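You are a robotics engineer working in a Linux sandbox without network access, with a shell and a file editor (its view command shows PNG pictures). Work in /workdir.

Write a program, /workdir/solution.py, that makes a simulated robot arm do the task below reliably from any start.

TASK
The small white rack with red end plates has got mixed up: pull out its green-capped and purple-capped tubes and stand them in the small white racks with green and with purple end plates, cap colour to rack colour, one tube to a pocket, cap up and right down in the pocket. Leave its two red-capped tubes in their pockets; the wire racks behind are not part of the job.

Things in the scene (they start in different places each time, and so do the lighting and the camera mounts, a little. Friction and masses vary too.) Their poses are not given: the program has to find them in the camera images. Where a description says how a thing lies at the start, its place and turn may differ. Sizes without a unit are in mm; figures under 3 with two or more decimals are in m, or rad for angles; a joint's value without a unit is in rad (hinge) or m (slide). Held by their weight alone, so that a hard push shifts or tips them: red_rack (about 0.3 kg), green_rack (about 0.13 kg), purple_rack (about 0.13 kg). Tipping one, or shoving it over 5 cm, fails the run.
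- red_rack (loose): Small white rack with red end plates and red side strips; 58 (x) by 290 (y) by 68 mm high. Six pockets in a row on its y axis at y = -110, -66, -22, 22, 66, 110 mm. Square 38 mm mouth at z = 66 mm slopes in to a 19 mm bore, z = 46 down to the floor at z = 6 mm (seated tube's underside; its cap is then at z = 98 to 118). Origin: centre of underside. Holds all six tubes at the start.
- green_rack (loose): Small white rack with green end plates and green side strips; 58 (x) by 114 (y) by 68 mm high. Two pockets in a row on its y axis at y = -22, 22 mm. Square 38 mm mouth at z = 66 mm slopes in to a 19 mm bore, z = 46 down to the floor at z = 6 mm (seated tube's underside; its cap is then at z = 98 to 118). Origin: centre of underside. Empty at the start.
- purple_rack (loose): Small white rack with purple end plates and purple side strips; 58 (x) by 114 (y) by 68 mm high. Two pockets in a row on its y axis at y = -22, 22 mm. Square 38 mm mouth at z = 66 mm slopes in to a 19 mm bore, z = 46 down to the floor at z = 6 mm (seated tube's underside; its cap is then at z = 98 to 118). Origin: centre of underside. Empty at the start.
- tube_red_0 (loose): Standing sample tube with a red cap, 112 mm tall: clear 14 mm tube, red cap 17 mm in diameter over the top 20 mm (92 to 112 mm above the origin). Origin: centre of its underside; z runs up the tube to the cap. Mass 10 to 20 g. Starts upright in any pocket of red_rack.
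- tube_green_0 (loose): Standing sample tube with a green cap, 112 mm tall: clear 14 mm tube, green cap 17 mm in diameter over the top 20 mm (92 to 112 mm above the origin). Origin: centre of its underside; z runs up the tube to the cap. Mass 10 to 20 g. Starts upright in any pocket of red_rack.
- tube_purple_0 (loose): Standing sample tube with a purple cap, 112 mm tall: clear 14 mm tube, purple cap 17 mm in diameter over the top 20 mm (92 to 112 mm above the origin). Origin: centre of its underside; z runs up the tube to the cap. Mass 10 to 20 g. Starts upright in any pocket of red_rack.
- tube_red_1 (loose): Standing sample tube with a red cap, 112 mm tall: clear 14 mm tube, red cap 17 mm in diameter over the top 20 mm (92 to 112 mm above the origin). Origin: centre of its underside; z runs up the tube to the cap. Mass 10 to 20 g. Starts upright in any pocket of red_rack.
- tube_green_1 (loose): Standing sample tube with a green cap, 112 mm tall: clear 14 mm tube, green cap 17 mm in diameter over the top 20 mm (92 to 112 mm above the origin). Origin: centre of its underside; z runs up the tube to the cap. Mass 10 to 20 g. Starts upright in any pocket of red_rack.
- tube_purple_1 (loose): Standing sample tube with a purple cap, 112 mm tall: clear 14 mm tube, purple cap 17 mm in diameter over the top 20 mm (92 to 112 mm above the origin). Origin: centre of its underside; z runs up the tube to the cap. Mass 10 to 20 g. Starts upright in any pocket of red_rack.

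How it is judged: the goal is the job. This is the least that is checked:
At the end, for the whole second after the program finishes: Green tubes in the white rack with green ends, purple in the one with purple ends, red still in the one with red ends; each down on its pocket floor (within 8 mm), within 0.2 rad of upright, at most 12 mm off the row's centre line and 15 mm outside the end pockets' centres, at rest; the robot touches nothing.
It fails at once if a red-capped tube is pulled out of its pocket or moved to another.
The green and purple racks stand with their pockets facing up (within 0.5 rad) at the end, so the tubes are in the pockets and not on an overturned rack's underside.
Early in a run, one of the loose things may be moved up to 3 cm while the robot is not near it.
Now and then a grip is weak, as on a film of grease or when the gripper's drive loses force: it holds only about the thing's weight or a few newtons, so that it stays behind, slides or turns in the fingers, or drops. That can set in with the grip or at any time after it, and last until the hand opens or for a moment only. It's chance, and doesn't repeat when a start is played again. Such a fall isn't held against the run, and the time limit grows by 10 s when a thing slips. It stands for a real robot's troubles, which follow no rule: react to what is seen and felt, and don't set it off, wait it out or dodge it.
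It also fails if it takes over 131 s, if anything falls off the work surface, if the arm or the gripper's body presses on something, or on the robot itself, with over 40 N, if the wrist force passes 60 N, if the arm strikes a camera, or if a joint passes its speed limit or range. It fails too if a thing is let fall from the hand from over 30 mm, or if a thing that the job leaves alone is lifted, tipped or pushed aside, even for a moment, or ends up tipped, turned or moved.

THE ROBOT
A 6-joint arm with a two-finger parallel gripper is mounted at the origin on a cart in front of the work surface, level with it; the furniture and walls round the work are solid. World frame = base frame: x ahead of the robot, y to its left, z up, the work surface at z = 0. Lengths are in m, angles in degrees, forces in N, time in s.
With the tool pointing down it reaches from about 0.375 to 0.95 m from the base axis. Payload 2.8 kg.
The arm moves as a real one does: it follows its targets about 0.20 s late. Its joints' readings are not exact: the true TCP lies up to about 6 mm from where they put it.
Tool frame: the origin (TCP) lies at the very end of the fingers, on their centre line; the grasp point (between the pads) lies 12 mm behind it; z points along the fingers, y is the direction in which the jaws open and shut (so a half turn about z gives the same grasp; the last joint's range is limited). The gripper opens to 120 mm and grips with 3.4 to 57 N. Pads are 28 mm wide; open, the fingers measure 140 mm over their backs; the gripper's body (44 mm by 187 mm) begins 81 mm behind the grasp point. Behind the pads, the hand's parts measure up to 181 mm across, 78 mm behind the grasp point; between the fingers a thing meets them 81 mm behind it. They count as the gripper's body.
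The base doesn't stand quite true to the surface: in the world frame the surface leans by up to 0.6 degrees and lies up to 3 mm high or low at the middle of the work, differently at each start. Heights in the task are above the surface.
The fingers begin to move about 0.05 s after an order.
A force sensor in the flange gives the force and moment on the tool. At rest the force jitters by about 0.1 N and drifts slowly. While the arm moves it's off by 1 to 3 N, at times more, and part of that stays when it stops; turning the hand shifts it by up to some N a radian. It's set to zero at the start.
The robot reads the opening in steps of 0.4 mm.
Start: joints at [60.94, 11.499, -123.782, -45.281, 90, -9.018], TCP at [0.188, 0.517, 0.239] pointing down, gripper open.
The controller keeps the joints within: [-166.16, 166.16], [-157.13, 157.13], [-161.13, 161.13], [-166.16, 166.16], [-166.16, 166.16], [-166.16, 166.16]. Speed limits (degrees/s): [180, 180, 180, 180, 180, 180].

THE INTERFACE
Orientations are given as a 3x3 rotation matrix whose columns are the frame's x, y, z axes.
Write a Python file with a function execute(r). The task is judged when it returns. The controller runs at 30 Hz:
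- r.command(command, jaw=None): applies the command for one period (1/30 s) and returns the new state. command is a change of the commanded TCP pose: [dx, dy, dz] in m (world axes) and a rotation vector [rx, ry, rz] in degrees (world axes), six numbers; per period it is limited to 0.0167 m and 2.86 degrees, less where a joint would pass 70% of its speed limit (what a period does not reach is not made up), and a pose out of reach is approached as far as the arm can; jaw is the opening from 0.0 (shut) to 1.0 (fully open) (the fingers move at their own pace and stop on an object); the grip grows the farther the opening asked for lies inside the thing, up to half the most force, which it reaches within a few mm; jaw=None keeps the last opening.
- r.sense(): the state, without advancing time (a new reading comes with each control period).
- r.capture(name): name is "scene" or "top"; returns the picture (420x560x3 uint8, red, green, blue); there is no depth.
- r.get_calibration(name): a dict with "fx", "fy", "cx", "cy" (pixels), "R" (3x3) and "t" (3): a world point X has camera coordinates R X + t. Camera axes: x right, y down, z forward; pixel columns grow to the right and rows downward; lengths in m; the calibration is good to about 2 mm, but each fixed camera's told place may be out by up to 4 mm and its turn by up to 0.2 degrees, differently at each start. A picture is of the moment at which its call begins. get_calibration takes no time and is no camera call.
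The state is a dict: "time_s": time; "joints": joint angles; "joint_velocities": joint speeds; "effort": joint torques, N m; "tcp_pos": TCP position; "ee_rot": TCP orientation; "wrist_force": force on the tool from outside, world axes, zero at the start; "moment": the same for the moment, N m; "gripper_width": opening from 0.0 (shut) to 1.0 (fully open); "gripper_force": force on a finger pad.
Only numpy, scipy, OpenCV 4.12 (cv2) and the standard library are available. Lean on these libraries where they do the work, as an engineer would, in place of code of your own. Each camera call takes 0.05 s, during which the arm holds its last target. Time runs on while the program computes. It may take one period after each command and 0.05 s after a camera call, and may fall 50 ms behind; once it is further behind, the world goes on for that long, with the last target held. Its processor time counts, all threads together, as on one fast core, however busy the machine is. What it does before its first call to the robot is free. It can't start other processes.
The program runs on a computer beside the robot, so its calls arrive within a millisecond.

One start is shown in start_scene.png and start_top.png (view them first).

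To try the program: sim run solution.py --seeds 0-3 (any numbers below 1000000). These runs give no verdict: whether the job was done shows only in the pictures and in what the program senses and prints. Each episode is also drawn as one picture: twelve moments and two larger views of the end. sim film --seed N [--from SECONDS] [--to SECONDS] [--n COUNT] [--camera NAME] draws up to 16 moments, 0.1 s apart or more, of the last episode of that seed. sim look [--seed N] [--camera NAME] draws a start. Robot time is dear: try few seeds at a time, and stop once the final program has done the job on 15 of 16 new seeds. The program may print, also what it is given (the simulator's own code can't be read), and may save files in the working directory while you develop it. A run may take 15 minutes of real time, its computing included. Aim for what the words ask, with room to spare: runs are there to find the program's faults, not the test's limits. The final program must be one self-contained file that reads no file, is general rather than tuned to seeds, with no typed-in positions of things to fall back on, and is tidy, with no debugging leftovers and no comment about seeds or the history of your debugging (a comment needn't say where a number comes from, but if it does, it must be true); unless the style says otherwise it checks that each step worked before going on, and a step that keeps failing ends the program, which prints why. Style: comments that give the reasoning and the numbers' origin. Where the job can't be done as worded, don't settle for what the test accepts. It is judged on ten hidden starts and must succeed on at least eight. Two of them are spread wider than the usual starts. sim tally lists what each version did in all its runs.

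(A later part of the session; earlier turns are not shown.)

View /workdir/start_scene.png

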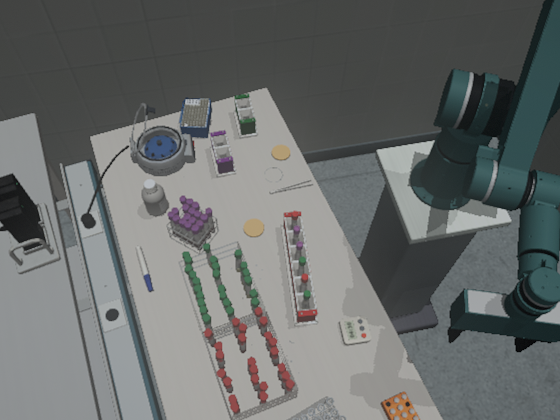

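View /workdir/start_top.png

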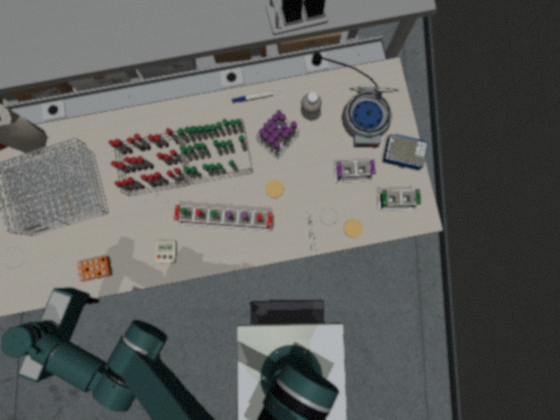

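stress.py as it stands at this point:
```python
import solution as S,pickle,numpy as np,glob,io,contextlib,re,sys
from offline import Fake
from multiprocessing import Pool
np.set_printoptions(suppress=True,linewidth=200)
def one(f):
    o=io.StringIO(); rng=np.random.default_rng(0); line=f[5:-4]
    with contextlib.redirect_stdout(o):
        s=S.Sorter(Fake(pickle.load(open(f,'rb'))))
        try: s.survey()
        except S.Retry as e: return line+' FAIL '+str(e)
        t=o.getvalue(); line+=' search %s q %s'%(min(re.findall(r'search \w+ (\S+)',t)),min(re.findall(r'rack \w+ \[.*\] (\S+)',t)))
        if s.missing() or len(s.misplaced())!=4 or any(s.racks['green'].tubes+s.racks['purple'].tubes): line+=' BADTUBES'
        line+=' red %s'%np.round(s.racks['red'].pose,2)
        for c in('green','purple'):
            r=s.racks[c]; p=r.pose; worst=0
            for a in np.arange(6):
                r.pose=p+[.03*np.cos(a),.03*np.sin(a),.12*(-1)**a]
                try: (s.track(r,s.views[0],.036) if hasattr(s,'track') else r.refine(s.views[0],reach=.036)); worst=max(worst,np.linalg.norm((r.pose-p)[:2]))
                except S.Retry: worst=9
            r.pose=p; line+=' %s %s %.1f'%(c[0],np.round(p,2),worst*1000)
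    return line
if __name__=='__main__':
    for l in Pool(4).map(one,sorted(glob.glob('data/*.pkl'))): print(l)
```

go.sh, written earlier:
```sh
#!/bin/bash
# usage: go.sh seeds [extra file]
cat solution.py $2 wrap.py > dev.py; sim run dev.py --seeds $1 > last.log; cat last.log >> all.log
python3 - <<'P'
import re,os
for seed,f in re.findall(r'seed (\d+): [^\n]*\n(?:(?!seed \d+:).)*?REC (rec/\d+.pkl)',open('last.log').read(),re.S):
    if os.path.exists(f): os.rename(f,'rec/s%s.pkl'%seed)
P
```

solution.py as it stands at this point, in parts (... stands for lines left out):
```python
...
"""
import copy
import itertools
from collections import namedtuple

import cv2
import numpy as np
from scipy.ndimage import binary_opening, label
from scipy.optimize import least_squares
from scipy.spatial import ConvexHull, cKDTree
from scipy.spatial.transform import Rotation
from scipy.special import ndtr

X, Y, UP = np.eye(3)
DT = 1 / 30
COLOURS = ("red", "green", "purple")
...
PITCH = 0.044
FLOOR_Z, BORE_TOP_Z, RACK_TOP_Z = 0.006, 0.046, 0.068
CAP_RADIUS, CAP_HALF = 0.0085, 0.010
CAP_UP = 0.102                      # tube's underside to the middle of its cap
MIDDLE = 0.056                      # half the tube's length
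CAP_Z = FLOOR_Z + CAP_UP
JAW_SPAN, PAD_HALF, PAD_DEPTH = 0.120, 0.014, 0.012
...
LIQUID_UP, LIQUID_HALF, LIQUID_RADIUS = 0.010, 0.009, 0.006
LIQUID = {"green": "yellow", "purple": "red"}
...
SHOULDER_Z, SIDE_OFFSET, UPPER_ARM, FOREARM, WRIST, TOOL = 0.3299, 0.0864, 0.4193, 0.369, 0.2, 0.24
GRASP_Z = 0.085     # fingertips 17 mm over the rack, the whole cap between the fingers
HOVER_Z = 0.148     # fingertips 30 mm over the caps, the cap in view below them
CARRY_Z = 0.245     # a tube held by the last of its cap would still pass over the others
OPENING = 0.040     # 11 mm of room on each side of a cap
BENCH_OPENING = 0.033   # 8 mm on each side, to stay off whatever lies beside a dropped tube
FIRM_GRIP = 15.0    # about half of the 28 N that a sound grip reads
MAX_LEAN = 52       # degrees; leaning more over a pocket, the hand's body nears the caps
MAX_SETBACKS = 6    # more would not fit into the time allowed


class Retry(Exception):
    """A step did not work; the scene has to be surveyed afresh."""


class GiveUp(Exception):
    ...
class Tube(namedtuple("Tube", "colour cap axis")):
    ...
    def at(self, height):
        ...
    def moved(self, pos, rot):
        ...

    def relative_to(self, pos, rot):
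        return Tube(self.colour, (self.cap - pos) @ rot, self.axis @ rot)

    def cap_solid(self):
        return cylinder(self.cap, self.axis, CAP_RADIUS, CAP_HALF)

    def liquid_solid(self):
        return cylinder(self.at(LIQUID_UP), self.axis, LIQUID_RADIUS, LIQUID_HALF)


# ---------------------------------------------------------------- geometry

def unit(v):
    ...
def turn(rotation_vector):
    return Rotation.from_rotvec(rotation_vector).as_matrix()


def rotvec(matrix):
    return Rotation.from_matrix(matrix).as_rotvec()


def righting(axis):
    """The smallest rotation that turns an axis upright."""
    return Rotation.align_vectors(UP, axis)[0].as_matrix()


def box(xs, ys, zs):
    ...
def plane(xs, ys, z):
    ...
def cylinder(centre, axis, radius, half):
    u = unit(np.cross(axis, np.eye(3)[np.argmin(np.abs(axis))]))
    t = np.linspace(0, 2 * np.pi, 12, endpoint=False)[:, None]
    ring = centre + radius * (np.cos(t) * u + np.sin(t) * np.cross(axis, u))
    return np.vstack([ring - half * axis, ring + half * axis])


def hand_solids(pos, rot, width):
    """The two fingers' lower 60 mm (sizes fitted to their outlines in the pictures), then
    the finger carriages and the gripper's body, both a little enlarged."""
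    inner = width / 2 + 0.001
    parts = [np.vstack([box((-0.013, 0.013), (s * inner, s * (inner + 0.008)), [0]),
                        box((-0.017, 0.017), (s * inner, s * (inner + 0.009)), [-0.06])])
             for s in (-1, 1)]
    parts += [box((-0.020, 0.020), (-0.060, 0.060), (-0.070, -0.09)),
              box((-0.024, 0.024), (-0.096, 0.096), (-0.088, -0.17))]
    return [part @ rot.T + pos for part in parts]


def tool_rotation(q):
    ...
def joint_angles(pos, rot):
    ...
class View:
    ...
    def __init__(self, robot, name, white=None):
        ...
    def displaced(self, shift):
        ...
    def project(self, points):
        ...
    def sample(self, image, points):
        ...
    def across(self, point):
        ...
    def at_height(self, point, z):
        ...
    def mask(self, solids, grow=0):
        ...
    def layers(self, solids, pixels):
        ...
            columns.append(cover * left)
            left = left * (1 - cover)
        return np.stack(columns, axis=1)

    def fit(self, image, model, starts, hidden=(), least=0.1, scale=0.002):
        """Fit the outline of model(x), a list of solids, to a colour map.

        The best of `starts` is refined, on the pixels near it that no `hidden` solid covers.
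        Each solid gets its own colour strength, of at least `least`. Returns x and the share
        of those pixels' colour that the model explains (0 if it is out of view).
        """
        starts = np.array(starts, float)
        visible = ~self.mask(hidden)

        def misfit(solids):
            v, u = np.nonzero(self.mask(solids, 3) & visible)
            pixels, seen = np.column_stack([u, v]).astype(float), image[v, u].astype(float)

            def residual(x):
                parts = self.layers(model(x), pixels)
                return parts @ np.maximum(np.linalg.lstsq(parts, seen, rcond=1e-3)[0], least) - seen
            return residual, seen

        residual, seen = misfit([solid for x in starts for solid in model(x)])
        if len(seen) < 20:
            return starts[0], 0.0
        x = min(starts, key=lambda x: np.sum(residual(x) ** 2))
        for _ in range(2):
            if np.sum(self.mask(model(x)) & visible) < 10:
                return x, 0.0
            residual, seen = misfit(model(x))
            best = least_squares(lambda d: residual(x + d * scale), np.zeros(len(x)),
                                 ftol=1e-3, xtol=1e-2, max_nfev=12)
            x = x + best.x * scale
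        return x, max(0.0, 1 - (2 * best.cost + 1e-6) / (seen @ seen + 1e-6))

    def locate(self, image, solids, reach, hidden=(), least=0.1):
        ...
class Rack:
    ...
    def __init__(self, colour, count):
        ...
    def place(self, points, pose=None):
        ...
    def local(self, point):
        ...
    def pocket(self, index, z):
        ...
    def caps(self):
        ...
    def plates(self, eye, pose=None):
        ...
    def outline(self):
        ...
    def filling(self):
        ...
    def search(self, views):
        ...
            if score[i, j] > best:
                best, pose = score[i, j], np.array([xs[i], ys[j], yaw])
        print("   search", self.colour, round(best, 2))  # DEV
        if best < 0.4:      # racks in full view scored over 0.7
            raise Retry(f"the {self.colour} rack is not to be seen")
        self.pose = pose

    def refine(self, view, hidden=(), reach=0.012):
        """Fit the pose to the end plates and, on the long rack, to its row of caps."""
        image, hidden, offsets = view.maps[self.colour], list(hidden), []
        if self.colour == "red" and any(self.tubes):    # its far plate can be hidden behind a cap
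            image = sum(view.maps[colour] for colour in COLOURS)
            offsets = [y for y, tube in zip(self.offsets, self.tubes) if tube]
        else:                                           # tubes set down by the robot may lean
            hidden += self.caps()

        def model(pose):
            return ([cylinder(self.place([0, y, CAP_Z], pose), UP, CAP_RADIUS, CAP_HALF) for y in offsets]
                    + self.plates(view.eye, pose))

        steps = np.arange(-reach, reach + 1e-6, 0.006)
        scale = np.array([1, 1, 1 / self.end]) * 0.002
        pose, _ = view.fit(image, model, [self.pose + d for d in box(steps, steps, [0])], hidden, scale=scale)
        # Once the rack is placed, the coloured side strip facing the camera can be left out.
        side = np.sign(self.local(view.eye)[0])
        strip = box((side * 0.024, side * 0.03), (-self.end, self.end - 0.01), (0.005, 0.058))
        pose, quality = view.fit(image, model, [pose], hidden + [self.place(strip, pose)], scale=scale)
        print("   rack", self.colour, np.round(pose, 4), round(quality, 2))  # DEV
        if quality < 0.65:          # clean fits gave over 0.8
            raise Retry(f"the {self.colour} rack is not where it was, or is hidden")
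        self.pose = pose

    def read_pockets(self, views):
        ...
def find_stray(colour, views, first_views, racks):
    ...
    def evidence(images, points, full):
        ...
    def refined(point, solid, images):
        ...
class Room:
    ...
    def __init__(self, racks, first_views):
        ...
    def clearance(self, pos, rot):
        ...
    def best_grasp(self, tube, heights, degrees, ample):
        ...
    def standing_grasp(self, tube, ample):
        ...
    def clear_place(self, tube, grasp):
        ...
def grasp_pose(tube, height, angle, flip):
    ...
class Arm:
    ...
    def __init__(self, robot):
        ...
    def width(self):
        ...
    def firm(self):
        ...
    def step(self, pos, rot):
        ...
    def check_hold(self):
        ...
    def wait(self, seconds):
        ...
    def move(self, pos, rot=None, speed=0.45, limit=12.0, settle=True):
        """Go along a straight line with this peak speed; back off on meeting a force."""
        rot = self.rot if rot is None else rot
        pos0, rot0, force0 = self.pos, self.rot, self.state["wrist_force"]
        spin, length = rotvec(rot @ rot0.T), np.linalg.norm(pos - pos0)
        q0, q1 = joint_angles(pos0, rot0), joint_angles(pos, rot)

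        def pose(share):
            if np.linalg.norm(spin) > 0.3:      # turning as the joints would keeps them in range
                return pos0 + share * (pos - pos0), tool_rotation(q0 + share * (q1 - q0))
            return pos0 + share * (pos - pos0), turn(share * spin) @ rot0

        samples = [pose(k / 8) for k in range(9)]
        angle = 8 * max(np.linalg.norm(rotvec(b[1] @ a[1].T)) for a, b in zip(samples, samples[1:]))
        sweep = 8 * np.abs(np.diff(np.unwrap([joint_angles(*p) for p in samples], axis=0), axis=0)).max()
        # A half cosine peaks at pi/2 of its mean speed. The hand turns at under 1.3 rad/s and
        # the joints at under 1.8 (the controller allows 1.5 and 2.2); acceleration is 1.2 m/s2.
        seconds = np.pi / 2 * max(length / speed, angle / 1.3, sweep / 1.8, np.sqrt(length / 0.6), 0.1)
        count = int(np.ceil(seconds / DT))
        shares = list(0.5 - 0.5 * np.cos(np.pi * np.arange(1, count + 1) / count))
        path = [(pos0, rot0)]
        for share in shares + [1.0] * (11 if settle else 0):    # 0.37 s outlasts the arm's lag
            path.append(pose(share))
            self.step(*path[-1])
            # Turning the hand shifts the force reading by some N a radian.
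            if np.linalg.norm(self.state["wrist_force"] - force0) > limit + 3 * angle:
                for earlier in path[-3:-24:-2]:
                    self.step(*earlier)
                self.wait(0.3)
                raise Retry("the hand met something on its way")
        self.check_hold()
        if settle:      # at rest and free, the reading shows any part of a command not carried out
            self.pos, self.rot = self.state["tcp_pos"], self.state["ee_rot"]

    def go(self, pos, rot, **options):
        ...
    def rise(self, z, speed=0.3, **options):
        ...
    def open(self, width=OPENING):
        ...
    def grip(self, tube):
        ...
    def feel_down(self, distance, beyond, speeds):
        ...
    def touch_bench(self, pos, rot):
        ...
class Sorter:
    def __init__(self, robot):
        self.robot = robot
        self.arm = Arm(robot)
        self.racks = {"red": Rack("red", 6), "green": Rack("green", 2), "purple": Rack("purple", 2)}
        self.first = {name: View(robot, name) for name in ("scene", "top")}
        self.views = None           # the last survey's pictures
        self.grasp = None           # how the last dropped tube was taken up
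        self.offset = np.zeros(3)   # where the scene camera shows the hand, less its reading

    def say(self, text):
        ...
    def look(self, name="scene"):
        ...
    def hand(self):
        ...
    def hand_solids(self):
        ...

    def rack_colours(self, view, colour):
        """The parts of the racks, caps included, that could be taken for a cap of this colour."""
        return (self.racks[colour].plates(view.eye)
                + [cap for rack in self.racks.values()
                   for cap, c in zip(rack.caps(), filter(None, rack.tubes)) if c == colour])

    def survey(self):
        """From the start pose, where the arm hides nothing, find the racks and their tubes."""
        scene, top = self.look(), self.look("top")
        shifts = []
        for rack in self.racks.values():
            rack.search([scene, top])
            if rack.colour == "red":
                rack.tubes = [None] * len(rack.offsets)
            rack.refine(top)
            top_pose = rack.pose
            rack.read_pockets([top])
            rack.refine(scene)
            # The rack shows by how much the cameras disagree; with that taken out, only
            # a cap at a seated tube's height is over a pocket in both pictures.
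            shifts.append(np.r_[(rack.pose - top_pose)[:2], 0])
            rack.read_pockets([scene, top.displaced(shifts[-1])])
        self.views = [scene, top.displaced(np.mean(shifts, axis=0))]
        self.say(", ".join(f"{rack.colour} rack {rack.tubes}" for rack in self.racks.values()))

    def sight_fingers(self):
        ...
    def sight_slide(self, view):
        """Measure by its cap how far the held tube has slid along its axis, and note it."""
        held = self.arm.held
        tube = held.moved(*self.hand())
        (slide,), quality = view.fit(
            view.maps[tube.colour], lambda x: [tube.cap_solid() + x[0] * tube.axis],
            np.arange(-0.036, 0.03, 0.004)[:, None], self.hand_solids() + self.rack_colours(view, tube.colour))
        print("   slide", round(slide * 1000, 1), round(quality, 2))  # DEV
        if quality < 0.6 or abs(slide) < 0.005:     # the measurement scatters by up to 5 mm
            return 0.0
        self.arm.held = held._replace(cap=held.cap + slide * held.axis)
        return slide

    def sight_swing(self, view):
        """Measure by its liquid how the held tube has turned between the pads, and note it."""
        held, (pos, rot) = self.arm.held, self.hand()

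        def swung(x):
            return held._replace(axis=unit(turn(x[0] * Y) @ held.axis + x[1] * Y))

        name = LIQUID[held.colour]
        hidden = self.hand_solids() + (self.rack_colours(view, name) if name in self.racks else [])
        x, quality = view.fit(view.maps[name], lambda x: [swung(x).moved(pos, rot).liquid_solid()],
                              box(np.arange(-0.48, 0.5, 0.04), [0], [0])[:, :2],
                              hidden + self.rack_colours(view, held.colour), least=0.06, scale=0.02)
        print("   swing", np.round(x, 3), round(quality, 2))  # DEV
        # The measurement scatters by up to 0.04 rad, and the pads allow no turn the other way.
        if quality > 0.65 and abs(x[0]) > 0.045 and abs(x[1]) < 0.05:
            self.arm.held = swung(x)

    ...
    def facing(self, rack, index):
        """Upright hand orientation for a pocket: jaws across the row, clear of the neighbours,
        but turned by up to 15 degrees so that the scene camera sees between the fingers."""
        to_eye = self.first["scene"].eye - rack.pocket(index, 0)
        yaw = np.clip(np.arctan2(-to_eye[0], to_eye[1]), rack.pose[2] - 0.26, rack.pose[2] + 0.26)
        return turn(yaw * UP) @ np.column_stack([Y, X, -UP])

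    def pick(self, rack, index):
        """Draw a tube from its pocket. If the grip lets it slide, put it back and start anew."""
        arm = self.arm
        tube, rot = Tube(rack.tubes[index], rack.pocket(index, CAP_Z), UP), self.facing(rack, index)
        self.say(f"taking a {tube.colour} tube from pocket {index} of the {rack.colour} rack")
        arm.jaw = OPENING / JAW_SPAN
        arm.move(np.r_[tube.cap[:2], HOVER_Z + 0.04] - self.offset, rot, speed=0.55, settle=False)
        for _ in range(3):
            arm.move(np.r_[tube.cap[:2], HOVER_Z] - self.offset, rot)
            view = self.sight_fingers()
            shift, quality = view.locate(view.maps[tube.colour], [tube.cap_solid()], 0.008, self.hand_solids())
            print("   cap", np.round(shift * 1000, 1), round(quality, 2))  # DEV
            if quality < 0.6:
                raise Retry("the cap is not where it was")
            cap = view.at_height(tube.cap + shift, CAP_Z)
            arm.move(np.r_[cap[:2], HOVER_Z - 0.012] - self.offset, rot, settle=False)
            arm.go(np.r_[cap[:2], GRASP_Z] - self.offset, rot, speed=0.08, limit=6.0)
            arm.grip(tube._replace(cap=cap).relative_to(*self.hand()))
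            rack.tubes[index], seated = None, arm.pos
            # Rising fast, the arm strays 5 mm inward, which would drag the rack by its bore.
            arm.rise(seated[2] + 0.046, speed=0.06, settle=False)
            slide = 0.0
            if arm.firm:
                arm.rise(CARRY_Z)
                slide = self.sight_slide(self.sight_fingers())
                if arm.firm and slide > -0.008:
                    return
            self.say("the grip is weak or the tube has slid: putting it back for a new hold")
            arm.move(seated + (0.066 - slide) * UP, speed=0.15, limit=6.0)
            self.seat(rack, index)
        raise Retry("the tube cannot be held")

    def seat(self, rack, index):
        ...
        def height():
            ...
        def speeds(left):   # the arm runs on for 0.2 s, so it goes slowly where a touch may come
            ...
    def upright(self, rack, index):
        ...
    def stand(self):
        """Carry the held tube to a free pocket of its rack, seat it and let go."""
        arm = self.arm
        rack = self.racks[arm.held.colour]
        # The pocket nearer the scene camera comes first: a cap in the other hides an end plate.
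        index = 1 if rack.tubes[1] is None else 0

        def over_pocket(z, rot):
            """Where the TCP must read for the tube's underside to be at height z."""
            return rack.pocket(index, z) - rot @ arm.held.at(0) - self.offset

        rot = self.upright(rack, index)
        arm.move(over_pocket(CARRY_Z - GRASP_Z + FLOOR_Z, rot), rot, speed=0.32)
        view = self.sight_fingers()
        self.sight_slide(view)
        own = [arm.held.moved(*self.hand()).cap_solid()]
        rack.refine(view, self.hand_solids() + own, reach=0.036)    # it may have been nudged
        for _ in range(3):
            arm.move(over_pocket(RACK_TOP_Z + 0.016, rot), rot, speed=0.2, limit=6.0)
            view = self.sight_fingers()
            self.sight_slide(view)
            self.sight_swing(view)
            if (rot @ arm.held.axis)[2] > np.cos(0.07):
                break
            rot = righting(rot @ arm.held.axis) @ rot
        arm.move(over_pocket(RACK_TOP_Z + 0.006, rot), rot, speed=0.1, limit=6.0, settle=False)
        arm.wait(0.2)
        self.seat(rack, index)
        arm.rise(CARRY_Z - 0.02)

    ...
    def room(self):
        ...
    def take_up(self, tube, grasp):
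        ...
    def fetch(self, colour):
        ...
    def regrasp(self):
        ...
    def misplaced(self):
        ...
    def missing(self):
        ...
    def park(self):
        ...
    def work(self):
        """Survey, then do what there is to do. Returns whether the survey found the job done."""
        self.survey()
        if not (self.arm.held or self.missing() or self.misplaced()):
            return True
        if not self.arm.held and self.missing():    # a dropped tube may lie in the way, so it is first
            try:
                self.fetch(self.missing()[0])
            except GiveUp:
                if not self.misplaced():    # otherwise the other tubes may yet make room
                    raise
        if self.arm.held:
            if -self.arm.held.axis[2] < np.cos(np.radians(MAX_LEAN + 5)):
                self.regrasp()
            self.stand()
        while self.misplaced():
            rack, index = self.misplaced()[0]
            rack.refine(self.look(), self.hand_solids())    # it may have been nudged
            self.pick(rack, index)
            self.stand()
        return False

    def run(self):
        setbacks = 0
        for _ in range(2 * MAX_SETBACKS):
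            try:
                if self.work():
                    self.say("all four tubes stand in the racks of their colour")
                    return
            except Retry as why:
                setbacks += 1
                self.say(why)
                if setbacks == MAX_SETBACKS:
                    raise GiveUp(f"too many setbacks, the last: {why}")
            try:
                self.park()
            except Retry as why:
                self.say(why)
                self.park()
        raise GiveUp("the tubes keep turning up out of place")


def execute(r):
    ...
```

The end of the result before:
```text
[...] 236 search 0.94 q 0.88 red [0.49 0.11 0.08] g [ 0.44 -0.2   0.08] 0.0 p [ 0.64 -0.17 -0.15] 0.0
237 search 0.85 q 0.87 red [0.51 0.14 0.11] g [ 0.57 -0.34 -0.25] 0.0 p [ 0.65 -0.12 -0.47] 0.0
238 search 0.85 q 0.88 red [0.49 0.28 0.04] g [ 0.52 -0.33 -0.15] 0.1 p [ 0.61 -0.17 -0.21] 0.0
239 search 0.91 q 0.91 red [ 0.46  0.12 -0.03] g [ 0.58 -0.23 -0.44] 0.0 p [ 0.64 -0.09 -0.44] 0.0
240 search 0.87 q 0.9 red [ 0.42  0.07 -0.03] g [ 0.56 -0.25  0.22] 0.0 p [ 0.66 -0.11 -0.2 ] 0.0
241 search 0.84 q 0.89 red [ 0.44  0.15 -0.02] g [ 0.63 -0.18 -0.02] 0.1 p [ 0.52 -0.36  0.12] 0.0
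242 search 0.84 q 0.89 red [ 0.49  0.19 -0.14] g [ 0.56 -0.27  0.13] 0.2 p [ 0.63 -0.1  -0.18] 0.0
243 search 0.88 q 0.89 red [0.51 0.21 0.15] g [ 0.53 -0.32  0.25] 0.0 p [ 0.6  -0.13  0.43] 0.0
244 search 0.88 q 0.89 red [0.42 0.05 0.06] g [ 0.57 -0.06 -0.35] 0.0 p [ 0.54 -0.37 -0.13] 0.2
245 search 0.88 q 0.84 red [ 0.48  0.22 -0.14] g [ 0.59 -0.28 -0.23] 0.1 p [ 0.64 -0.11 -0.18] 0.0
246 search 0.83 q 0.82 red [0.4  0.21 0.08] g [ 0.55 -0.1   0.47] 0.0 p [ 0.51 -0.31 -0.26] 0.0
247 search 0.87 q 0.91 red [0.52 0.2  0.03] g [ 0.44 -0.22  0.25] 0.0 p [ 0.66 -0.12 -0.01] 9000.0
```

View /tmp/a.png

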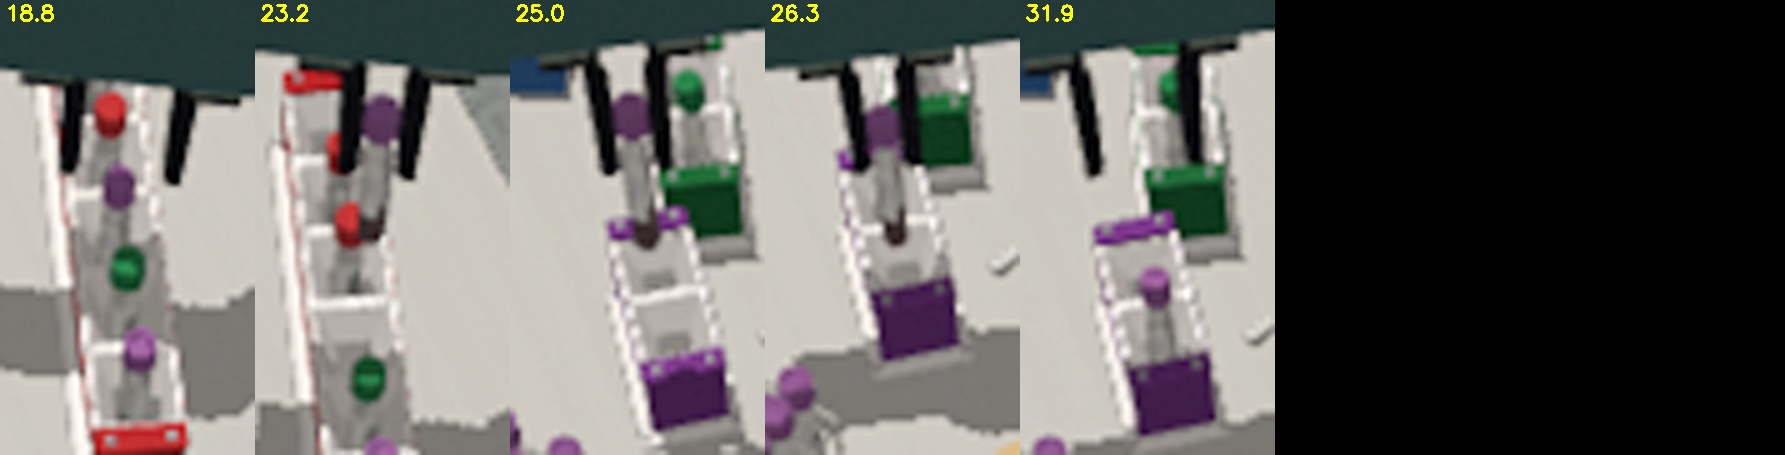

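```bash
cd /workdir; python3 - <<'E'
s=open('solution.py').read()
def rep(a,b):
    global s
    assert s.count(a)==1,(s.count(a),a); s=s.replace(a,b)
def between(a,b,new):
    global s
    i=s.index(a); j=s.index(b,i); s=s[:i]+new+s[j:]
# arcs
between("        def pose(share):","        samples =",'''        def pose(share):
            radius, bearing, z = polar(pos0) + share * (polar(pos) - polar(pos0))
            point = np.array([radius * np.cos(bearing), radius * np.sin(bearing), z])
            if np.linalg.norm(spin) > 0.3:      # turning as the joints would keeps them in range
                return point, tool_rotation(q0 + share * (q1 - q0))
            return point, turn(share * spin) @ rot0

''')
rep('"""Go along a straight line with this peak speed; back off on meeting a force."""','''"""Go to a pose with this peak speed, and back off on meeting a force over `limit`.

        The path bends round the base, since a long straight one would pass too close to it.
        """''')
rep("def righting(","def polar(point):\n    return np.array([np.hypot(*point[:2]), np.arctan2(point[1], point[0]), point[2]])\n\n\ndef righting(")
rep("def hand_solids(pos",'''def padded(solid, margin):
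    return (solid[:, None] + box((-margin, margin), (-margin, margin), [0])).reshape(-1, 3)


def hand_solids(pos''')
rep("    def liquid_solid(self):","    def solid(self):\n        return cylinder(self.at(MIDDLE), self.axis, CAP_RADIUS, MIDDLE)\n\n    def liquid_solid(self):")
rep("""        return (self.racks[colour].plates(view.eye)
""","""        return ([padded(plate, 0.003) for plate in self.racks[colour].plates(view.eye)]
""")
# clutter
rep("visible = ~self.mask(hidden)\n","visible = ~self.mask(hidden) & ~np.isnan(image)\n")
rep("on the pixels near it that no `hidden` solid covers.\n        Each solid gets its own colour strength, of at least `least`. Returns x and the share\n        of those pixels' colour that the model explains (0 if it is out of view).",
    "on the pixels near it that are neither NaN nor covered\n        by a `hidden` solid. Each solid gets its own colour strength, of at least `least`. Returns\n        x and the share of those pixels' colour that the model explains (0 if it is out of view).")
rep("        self.views = None ","        self.clutter = {}           # by rack: the scene camera's pixels of other things in its colour\n        self.views = None ")
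rep("def refine(self, view, hidden=(), reach=0.012):","def refine(self, view, hidden=(), clutter=False, reach=0.012):")
rep("""            hidden += self.caps()

""","""            hidden += self.caps()
        image = np.where(clutter, np.nan, image)

""")
rep("            rack.refine(scene)\n","""            self.track(rack, scene)
            if rack.colour not in self.clutter:
                coloured = (scene.maps[rack.colour] > 0.05) & ~scene.mask([rack.outline()] + rack.caps(), 3)
                self.clutter[rack.colour] = binary_dilation(binary_opening(coloured))
""")
rep("import binary_opening","import binary_dilation, binary_opening")
rep("    def survey(self):",'''    def track(self, rack, view, reach=0.012):
        """Measure a rack's pose anew, leaving out whatever stands between it and the camera."""
        hidden = self.hand_solids()
        if self.arm.held:
            hidden.append(self.arm.held.moved(*self.hand()).solid())
        for other in self.racks.values():
            if other.pose is not None and other.pose[1] > rack.pose[1]:     # the camera is on the +y side
                hidden += [other.outline()] + other.caps()
        rack.refine(view, hidden, self.clutter.get(rack.colour, False), reach)

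    def survey(self):''')
rep("""        own = [arm.held.moved(*self.hand()).cap_solid()]
        rack.refine(view, self.hand_solids() + own, reach=0.036)    # it may have been nudged
""","""        self.track(rack, view, reach=0.036)     # it may have been nudged by 3 cm
""")
rep("rack.refine(self.look(), self.hand_solids())    # it may have been nudged","self.track(rack, self.look())")
rep("""up to 0.04 rad, and the pads allow no turn the other way.
        if quality > 0.65 and abs(x[0]) > 0.045""","""some 0.03 rad, and the pads allow no turn the other way.
        if quality > 0.65 and abs(x[0]) > 0.06""")
rep("abs(slide) < 0.005:     # the measurement scatters by up to 5 mm","abs(slide) < 0.006:     # the measurement scatters by some 3 mm")
between("            rack.tubes[index], seated = None","        raise Retry(\"the tube cannot be held\")",'''            rack.tubes[index], seated = None, arm.pos
            # Rising, the arm strays inward: by 2 mm at this speed, which is allowed for, and by
            # 5 mm at 0.2 m/s, which would drag the rack along by its bore.
            arm.move(seated + 0.046 * UP + 0.002 * unit(seated * [1, 1, 0]), speed=0.06)
            if self.holds_well():
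                arm.move(np.r_[seated[:2], CARRY_Z], speed=0.3)
                if self.holds_well():
                    return
                drop = arm.held.moved(*self.hand()).at(0)[2] - RACK_TOP_Z - 0.006
                arm.move(np.r_[seated[:2], arm.pos[2] - drop], speed=0.15, limit=6.0)
            self.say("the grip is weak or the tube has slid: putting it back for a new hold")
            self.seat(rack, index)
''')
rep("    def pick(self, rack, index):",'''    def holds_well(self):
        """Whether the grip has its force and the tube has stayed put in it."""
        return self.sight_slide(self.sight_fingers()) > -0.008 and self.arm.firm

    def pick(self, rack, index):''')
rep("""            self.stand()
        return False
""","""            self.stand()
        if self.arm.state["time_s"] > TIME_LIMIT - 8 and not self.missing():    # a survey takes 5 s
            self.say("all four tubes are set down; there is no time left for a last survey")
            return True
        return False
""")
rep("""        if not (self.arm.held or self.missing() or self.misplaced()):
            return True""","""        if not (self.arm.held or self.missing() or self.misplaced()):
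            self.say("all four tubes stand in the racks of their colour")
            return True""")
rep("""                    self.say("all four tubes stand in the racks of their colour")
                    return
""","""                    return
""")
rep("Returns whether the survey found the job done.","Returns whether the job is over.")
rep("MAX_SETBACKS =","TIME_LIMIT = 131.0\nMAX_SETBACKS =")
open('solution.py','w').write(s)
E
OMP_NUM_THREADS=1 OPENBLAS_NUM_THREADS=1 python3 stress.py | grep -E "FAIL|BAD|9000|q 0.[67]| [1-9]\.[0-9]( |$)"; ./go.sh 7-10 drop.py;  grep -v -E "pockets|search|  rack |fingers \[|cap \[.*\] 0.9|slide -?[0-4]\.|swing|taking a [gp]" last.log
```

```text
06 search 0.88 q 0.79 red [ 0.48  0.23 -0.04] g [ 0.54 -0.19 -0.16] 0.0 p [ 0.67 -0.13  0.35] 0.0
seed 7: stopped at 68.07 s: the force at the wrist passed 60 N (68.07 s, 2.62 s of it while the program computed)
  peaks (forces smoothed over 0.04 s; joint_speed as a share of its limit): {'wrist_N': 64.55, 'joint_speed': 0.55}
  printed:
    REC rec/266920.pkl
      0.0 s: red rack ['red', 'purple', 'green', 'green', 'purple', 'red'], green rack [None, None], purple rack [None, None]
       felt -0.4 [-0.1  0.  -1.2] 0.3
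       felt 0.8 [ 0.2 -0.1  0.3] 2.6
    TEST DROP at [0.47648194 0.14232444 0.24802874]
     42.9 s: the tube slipped out of the fingers
     45.4 s: red rack ['red', None, None, None, 'purple', 'red'], green rack [None, 'green'], purple rack [None, 'purple']
       stray cap [0.619  0.052  0.0085] 2.0
       stray axis [ 0.78 -0.63  0.  ] 2.97
          [ 0.7 -0.7  0.4] 0.9
          [1.  0.8 0.2] 0.82
          [ 2.9 -2.5  1.1] 0.8
          [ 3.2 -3.   0.4] 0.89
     45.4 s: a green tube lies at [0.62  0.052 0.009], pointing [ 0.78 -0.62  0.  ]
       grasp 0.012 (0.018, np.float64(1.8325957145940461), 1)
       felt 0.1 [ 0.2 -0.  -0.8] 3.1
     55.0 s: laying it down at [0.46  0.506 0.008] for a hold on its cap
       felt 5.3 [0.3 0.1 0.6] 5.4
       laid [ 5.7  2.1 -1.2] 0.95
seed 8: ran (104.32 s, 3.1 s of it while the program computed)
  peaks (forces smoothed over 0.04 s; joint_speed as a share of its limit): {'wrist_N': 15.09, 'joint_speed': 0.55}
  printed:
    REC rec/464492.pkl
      0.0 s: red rack ['red', 'green', 'green', 'purple', 'red', 'purple'], green rack [None, None], purple rack [None, None]
       felt 5.0 [ 0.3 -0.6  0.9] 5.1
       felt 3.4 [-0.4  0.5 -0.5] 3.4
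    the grip feels weak: taking a new hold
    TEST DROP at [0.54339109 0.19234341 0.24637516]
     44.9 s: the tube slipped out of the fingers
     47.5 s: red rack ['red', None, None, None, 'red', 'purple'], green rack ['green', 'green'], purple rack [None, None]
       stray cap [0.658  0.037  0.0085] 2.0
       stray axis [ 0.59 -0.81  0.  ] 3.39
          [ 1.2 -0.9  0.5] 0.88
          [ 1.8 -1.6  0.5] 0.88
          [ 5.2 -3.2  1.5] 0.85
          [ 5.  -3.9  0.9] 0.91
     47.5 s: a purple tube lies at [0.659 0.036 0.008], pointing [ 0.57 -0.82 -0.  ]
       grasp 0.0055 (0.037, np.float64(1.5707963267948966), 1)
       felt 3.3 [ 0.6 -0.7 -0. ] 3.8
     56.7 s: laying it down at [0.497 0.    0.008] for a hold on its cap
       felt 6.6 [-0.1  0.4  0.2] 7.0
       laid [-0.7  1.2 -0.6] 0.91
       felt 2.8 [-2.7  1.3  1.9] 3.0
       slide -5.2 0.99
       felt 2.0 [ 0.1 -1.4 -0.3] 2.2
       slide 5.3 0.99
       felt 2.6 [1.1 0.  1.7] 2.6
    102.5 s: red rack ['red', None, None, None, 'red', None], green rack ['green', 'green'], purple rack ['purple', 'purple']
    102.5 s: all four tubes stand in the racks of their colour
seed 9: ran (53.57 s, 4.33 s of it while the program computed)
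  peaks (forces smoothed over 0.04 s; joint_speed as a share of its limit): {'wrist_N': 27.16, 'joint_speed': 0.46}
  printed:
    REC rec/515092.pkl
      0.0 s: red rack ['green', 'green', 'purple', 'red', 'purple', 'red'], green rack [None, None], purple rack [None, None]
    the grip feels weak: taking a new hold
    TEST DROP at [ 0.56694355 -0.10945369  0.24973171]
     11.6 s: the tube slipped out of the fingers
     14.5 s: red rack [None, 'green', 'purple', 'red', 'purple', 'red'], green rack [None, None], purple rack [None, None]
       stray cap [ 0.658  -0.257   0.0085] 2.0
       stray axis [ 0.54 -0.84  0.  ] 1.97
          [-0.6  0.5 -0.5] 0.87
          [0.3 0.  0.1] 0.84
          [-3.6  6.5 -5. ] 0.0
          [ 1.8 -2.1  0.7] 0.91
     14.5 s: a green tube lies at [ 0.658 -0.256  0.008], pointing [ 0.54 -0.84 -0.  ]
       grasp 0.012 (0.056, np.float64(1.8325957145940461), 1)
     19.4 s: the hand met something on its way
     22.6 s: red rack [None, 'green', 'purple', 'red', 'purple', 'red'], green rack [None, None], purple rack [None, None]
       stray cap [ 0.658  -0.257   0.0085] 2.0
       stray axis [ 0.54 -0.84  0.  ] 1.97
          [-0.8  0.4 -0.4] 0.88
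          [ 0.1 -0.   0. ] 0.85
          [-8.3 -2.6  2.4] 0.0
          [ 1.3 -1.6  0.6] 0.91
     22.6 s: a green tube lies at [ 0.657 -0.256  0.008], pointing [ 0.54 -0.84 -0.  ]
       grasp 0.012 (0.056, np.float64(1.8325957145940461), 1)
     27.6 s: the hand met something on its way
     30.7 s: red rack [None, 'green', 'purple', 'red', 'purple', 'red'], green rack [None, None], purple rack [None, None]
       stray cap [ 0.658  -0.257   0.0085] 2.0
       stray axis [ 0.54 -0.84  0.  ] 1.97
          [-0.8  0.4 -0.4] 0.88
          [ 0.  -0.1  0. ] 0.84
          [-8.4 -2.6  2.5] 0.0
          [ 1.  -1.7  0.5] 0.93
     30.7 s: a green tube lies at [ 0.657 -0.257  0.008], pointing [ 0.54 -0.84 -0.  ]
       grasp 0.012 (0.056, np.float64(1.8325957145940461), 1)
     35.8 s: the hand met something on its way
     39.0 s: red rack [None, 'green', 'purple', 'red', 'purple', 'red'], green rack [None, None], purple rack [None, None]
       stray cap [ 0.658  -0.257   0.0085] 2.0
       stray axis [ 0.54 -0.84  0.  ] 1.98
          [-0.8  0.4 -0.4] 0.89
          [-0.2 -0.1 -0. ] 0.86
          [-8.   0.5  0. ] 0.0
          [ 1.6 -2.2  0.7] 0.92
     39.0 s: a green tube lies at [ 0.657 -0.257  0.008], pointing [ 0.54 -0.84 -0.  ]
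       grasp 0.012 (0.056, np.float64(1.8325957145940461), 1)
     44.1 s: the hand met something on its way
     47.2 s: red rack [None, 'green', 'purple', 'red', 'purple', 'red'], green rack [None, None], purple rack [None, None]
       stray cap [ 0.658  -0.257   0.0085] 2.0
       stray axis [ 0.54 -0.84  0.  ] 1.98
          [-0.8  0.4 -0.4] 0.89
          [ 0.1 -0.2  0.1] 0.86
          [-0.2 -3.1  2.5] 0.0
          [ 1.4 -2.   0.6] 0.92
     47.2 s: a green tube lies at [ 0.657 -0.257  0.008], pointing [ 0.54 -0.84 -0.  ]
       grasp 0.012 (0.056, np.float64(1.8325957145940461), 1)
     52.3 s: the hand met something on its way
    stopped: too many setbacks, the last: the hand met something on its way
seed 10: ran (66.59 s, 2.83 s of it while the program computed)
  peaks (forces smoothed over 0.04 s; joint_speed as a share of its limit): {'wrist_N': 9.52, 'joint_speed': 0.39}
  printed:
    REC rec/347648.pkl
      0.0 s: red rack ['green', 'purple', 'red', 'purple', 'red', 'green'], green rack [None, None], purple rack [None, None]
    TEST DROP at [ 0.54394455 -0.04019775  0.24900017]
     10.0 s: the tube slipped out of the fingers
     12.6 s: red rack [None, 'purple', 'red', 'purple', 'red', 'green'], green rack [None, 'green'], purple rack [None, None]
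       felt 0.6 [ 0.4 -0.4  0.6] 1.3
       felt 0.3 [-0.4 -0.2 -0.7] 0.4
       slide 5.3 0.98
       felt -0.5 [-0.7  0.  -0.2] 0.4
     64.8 s: red rack [None, None, 'red', None, 'red', None], green rack ['green', 'green'], purple rack ['purple', 'purple']
     64.8 s: all four tubes stand in the racks of their colour
seed 7 drawn, picture: /workdir/pics/film_91_7.png
seed 8 drawn, picture: /workdir/pics/film_91_8.png
seed 9 drawn, picture: /workdir/pics/film_91_9.png
seed 10 drawn, picture: /workdir/pics/film_91_10.png
4 run
```

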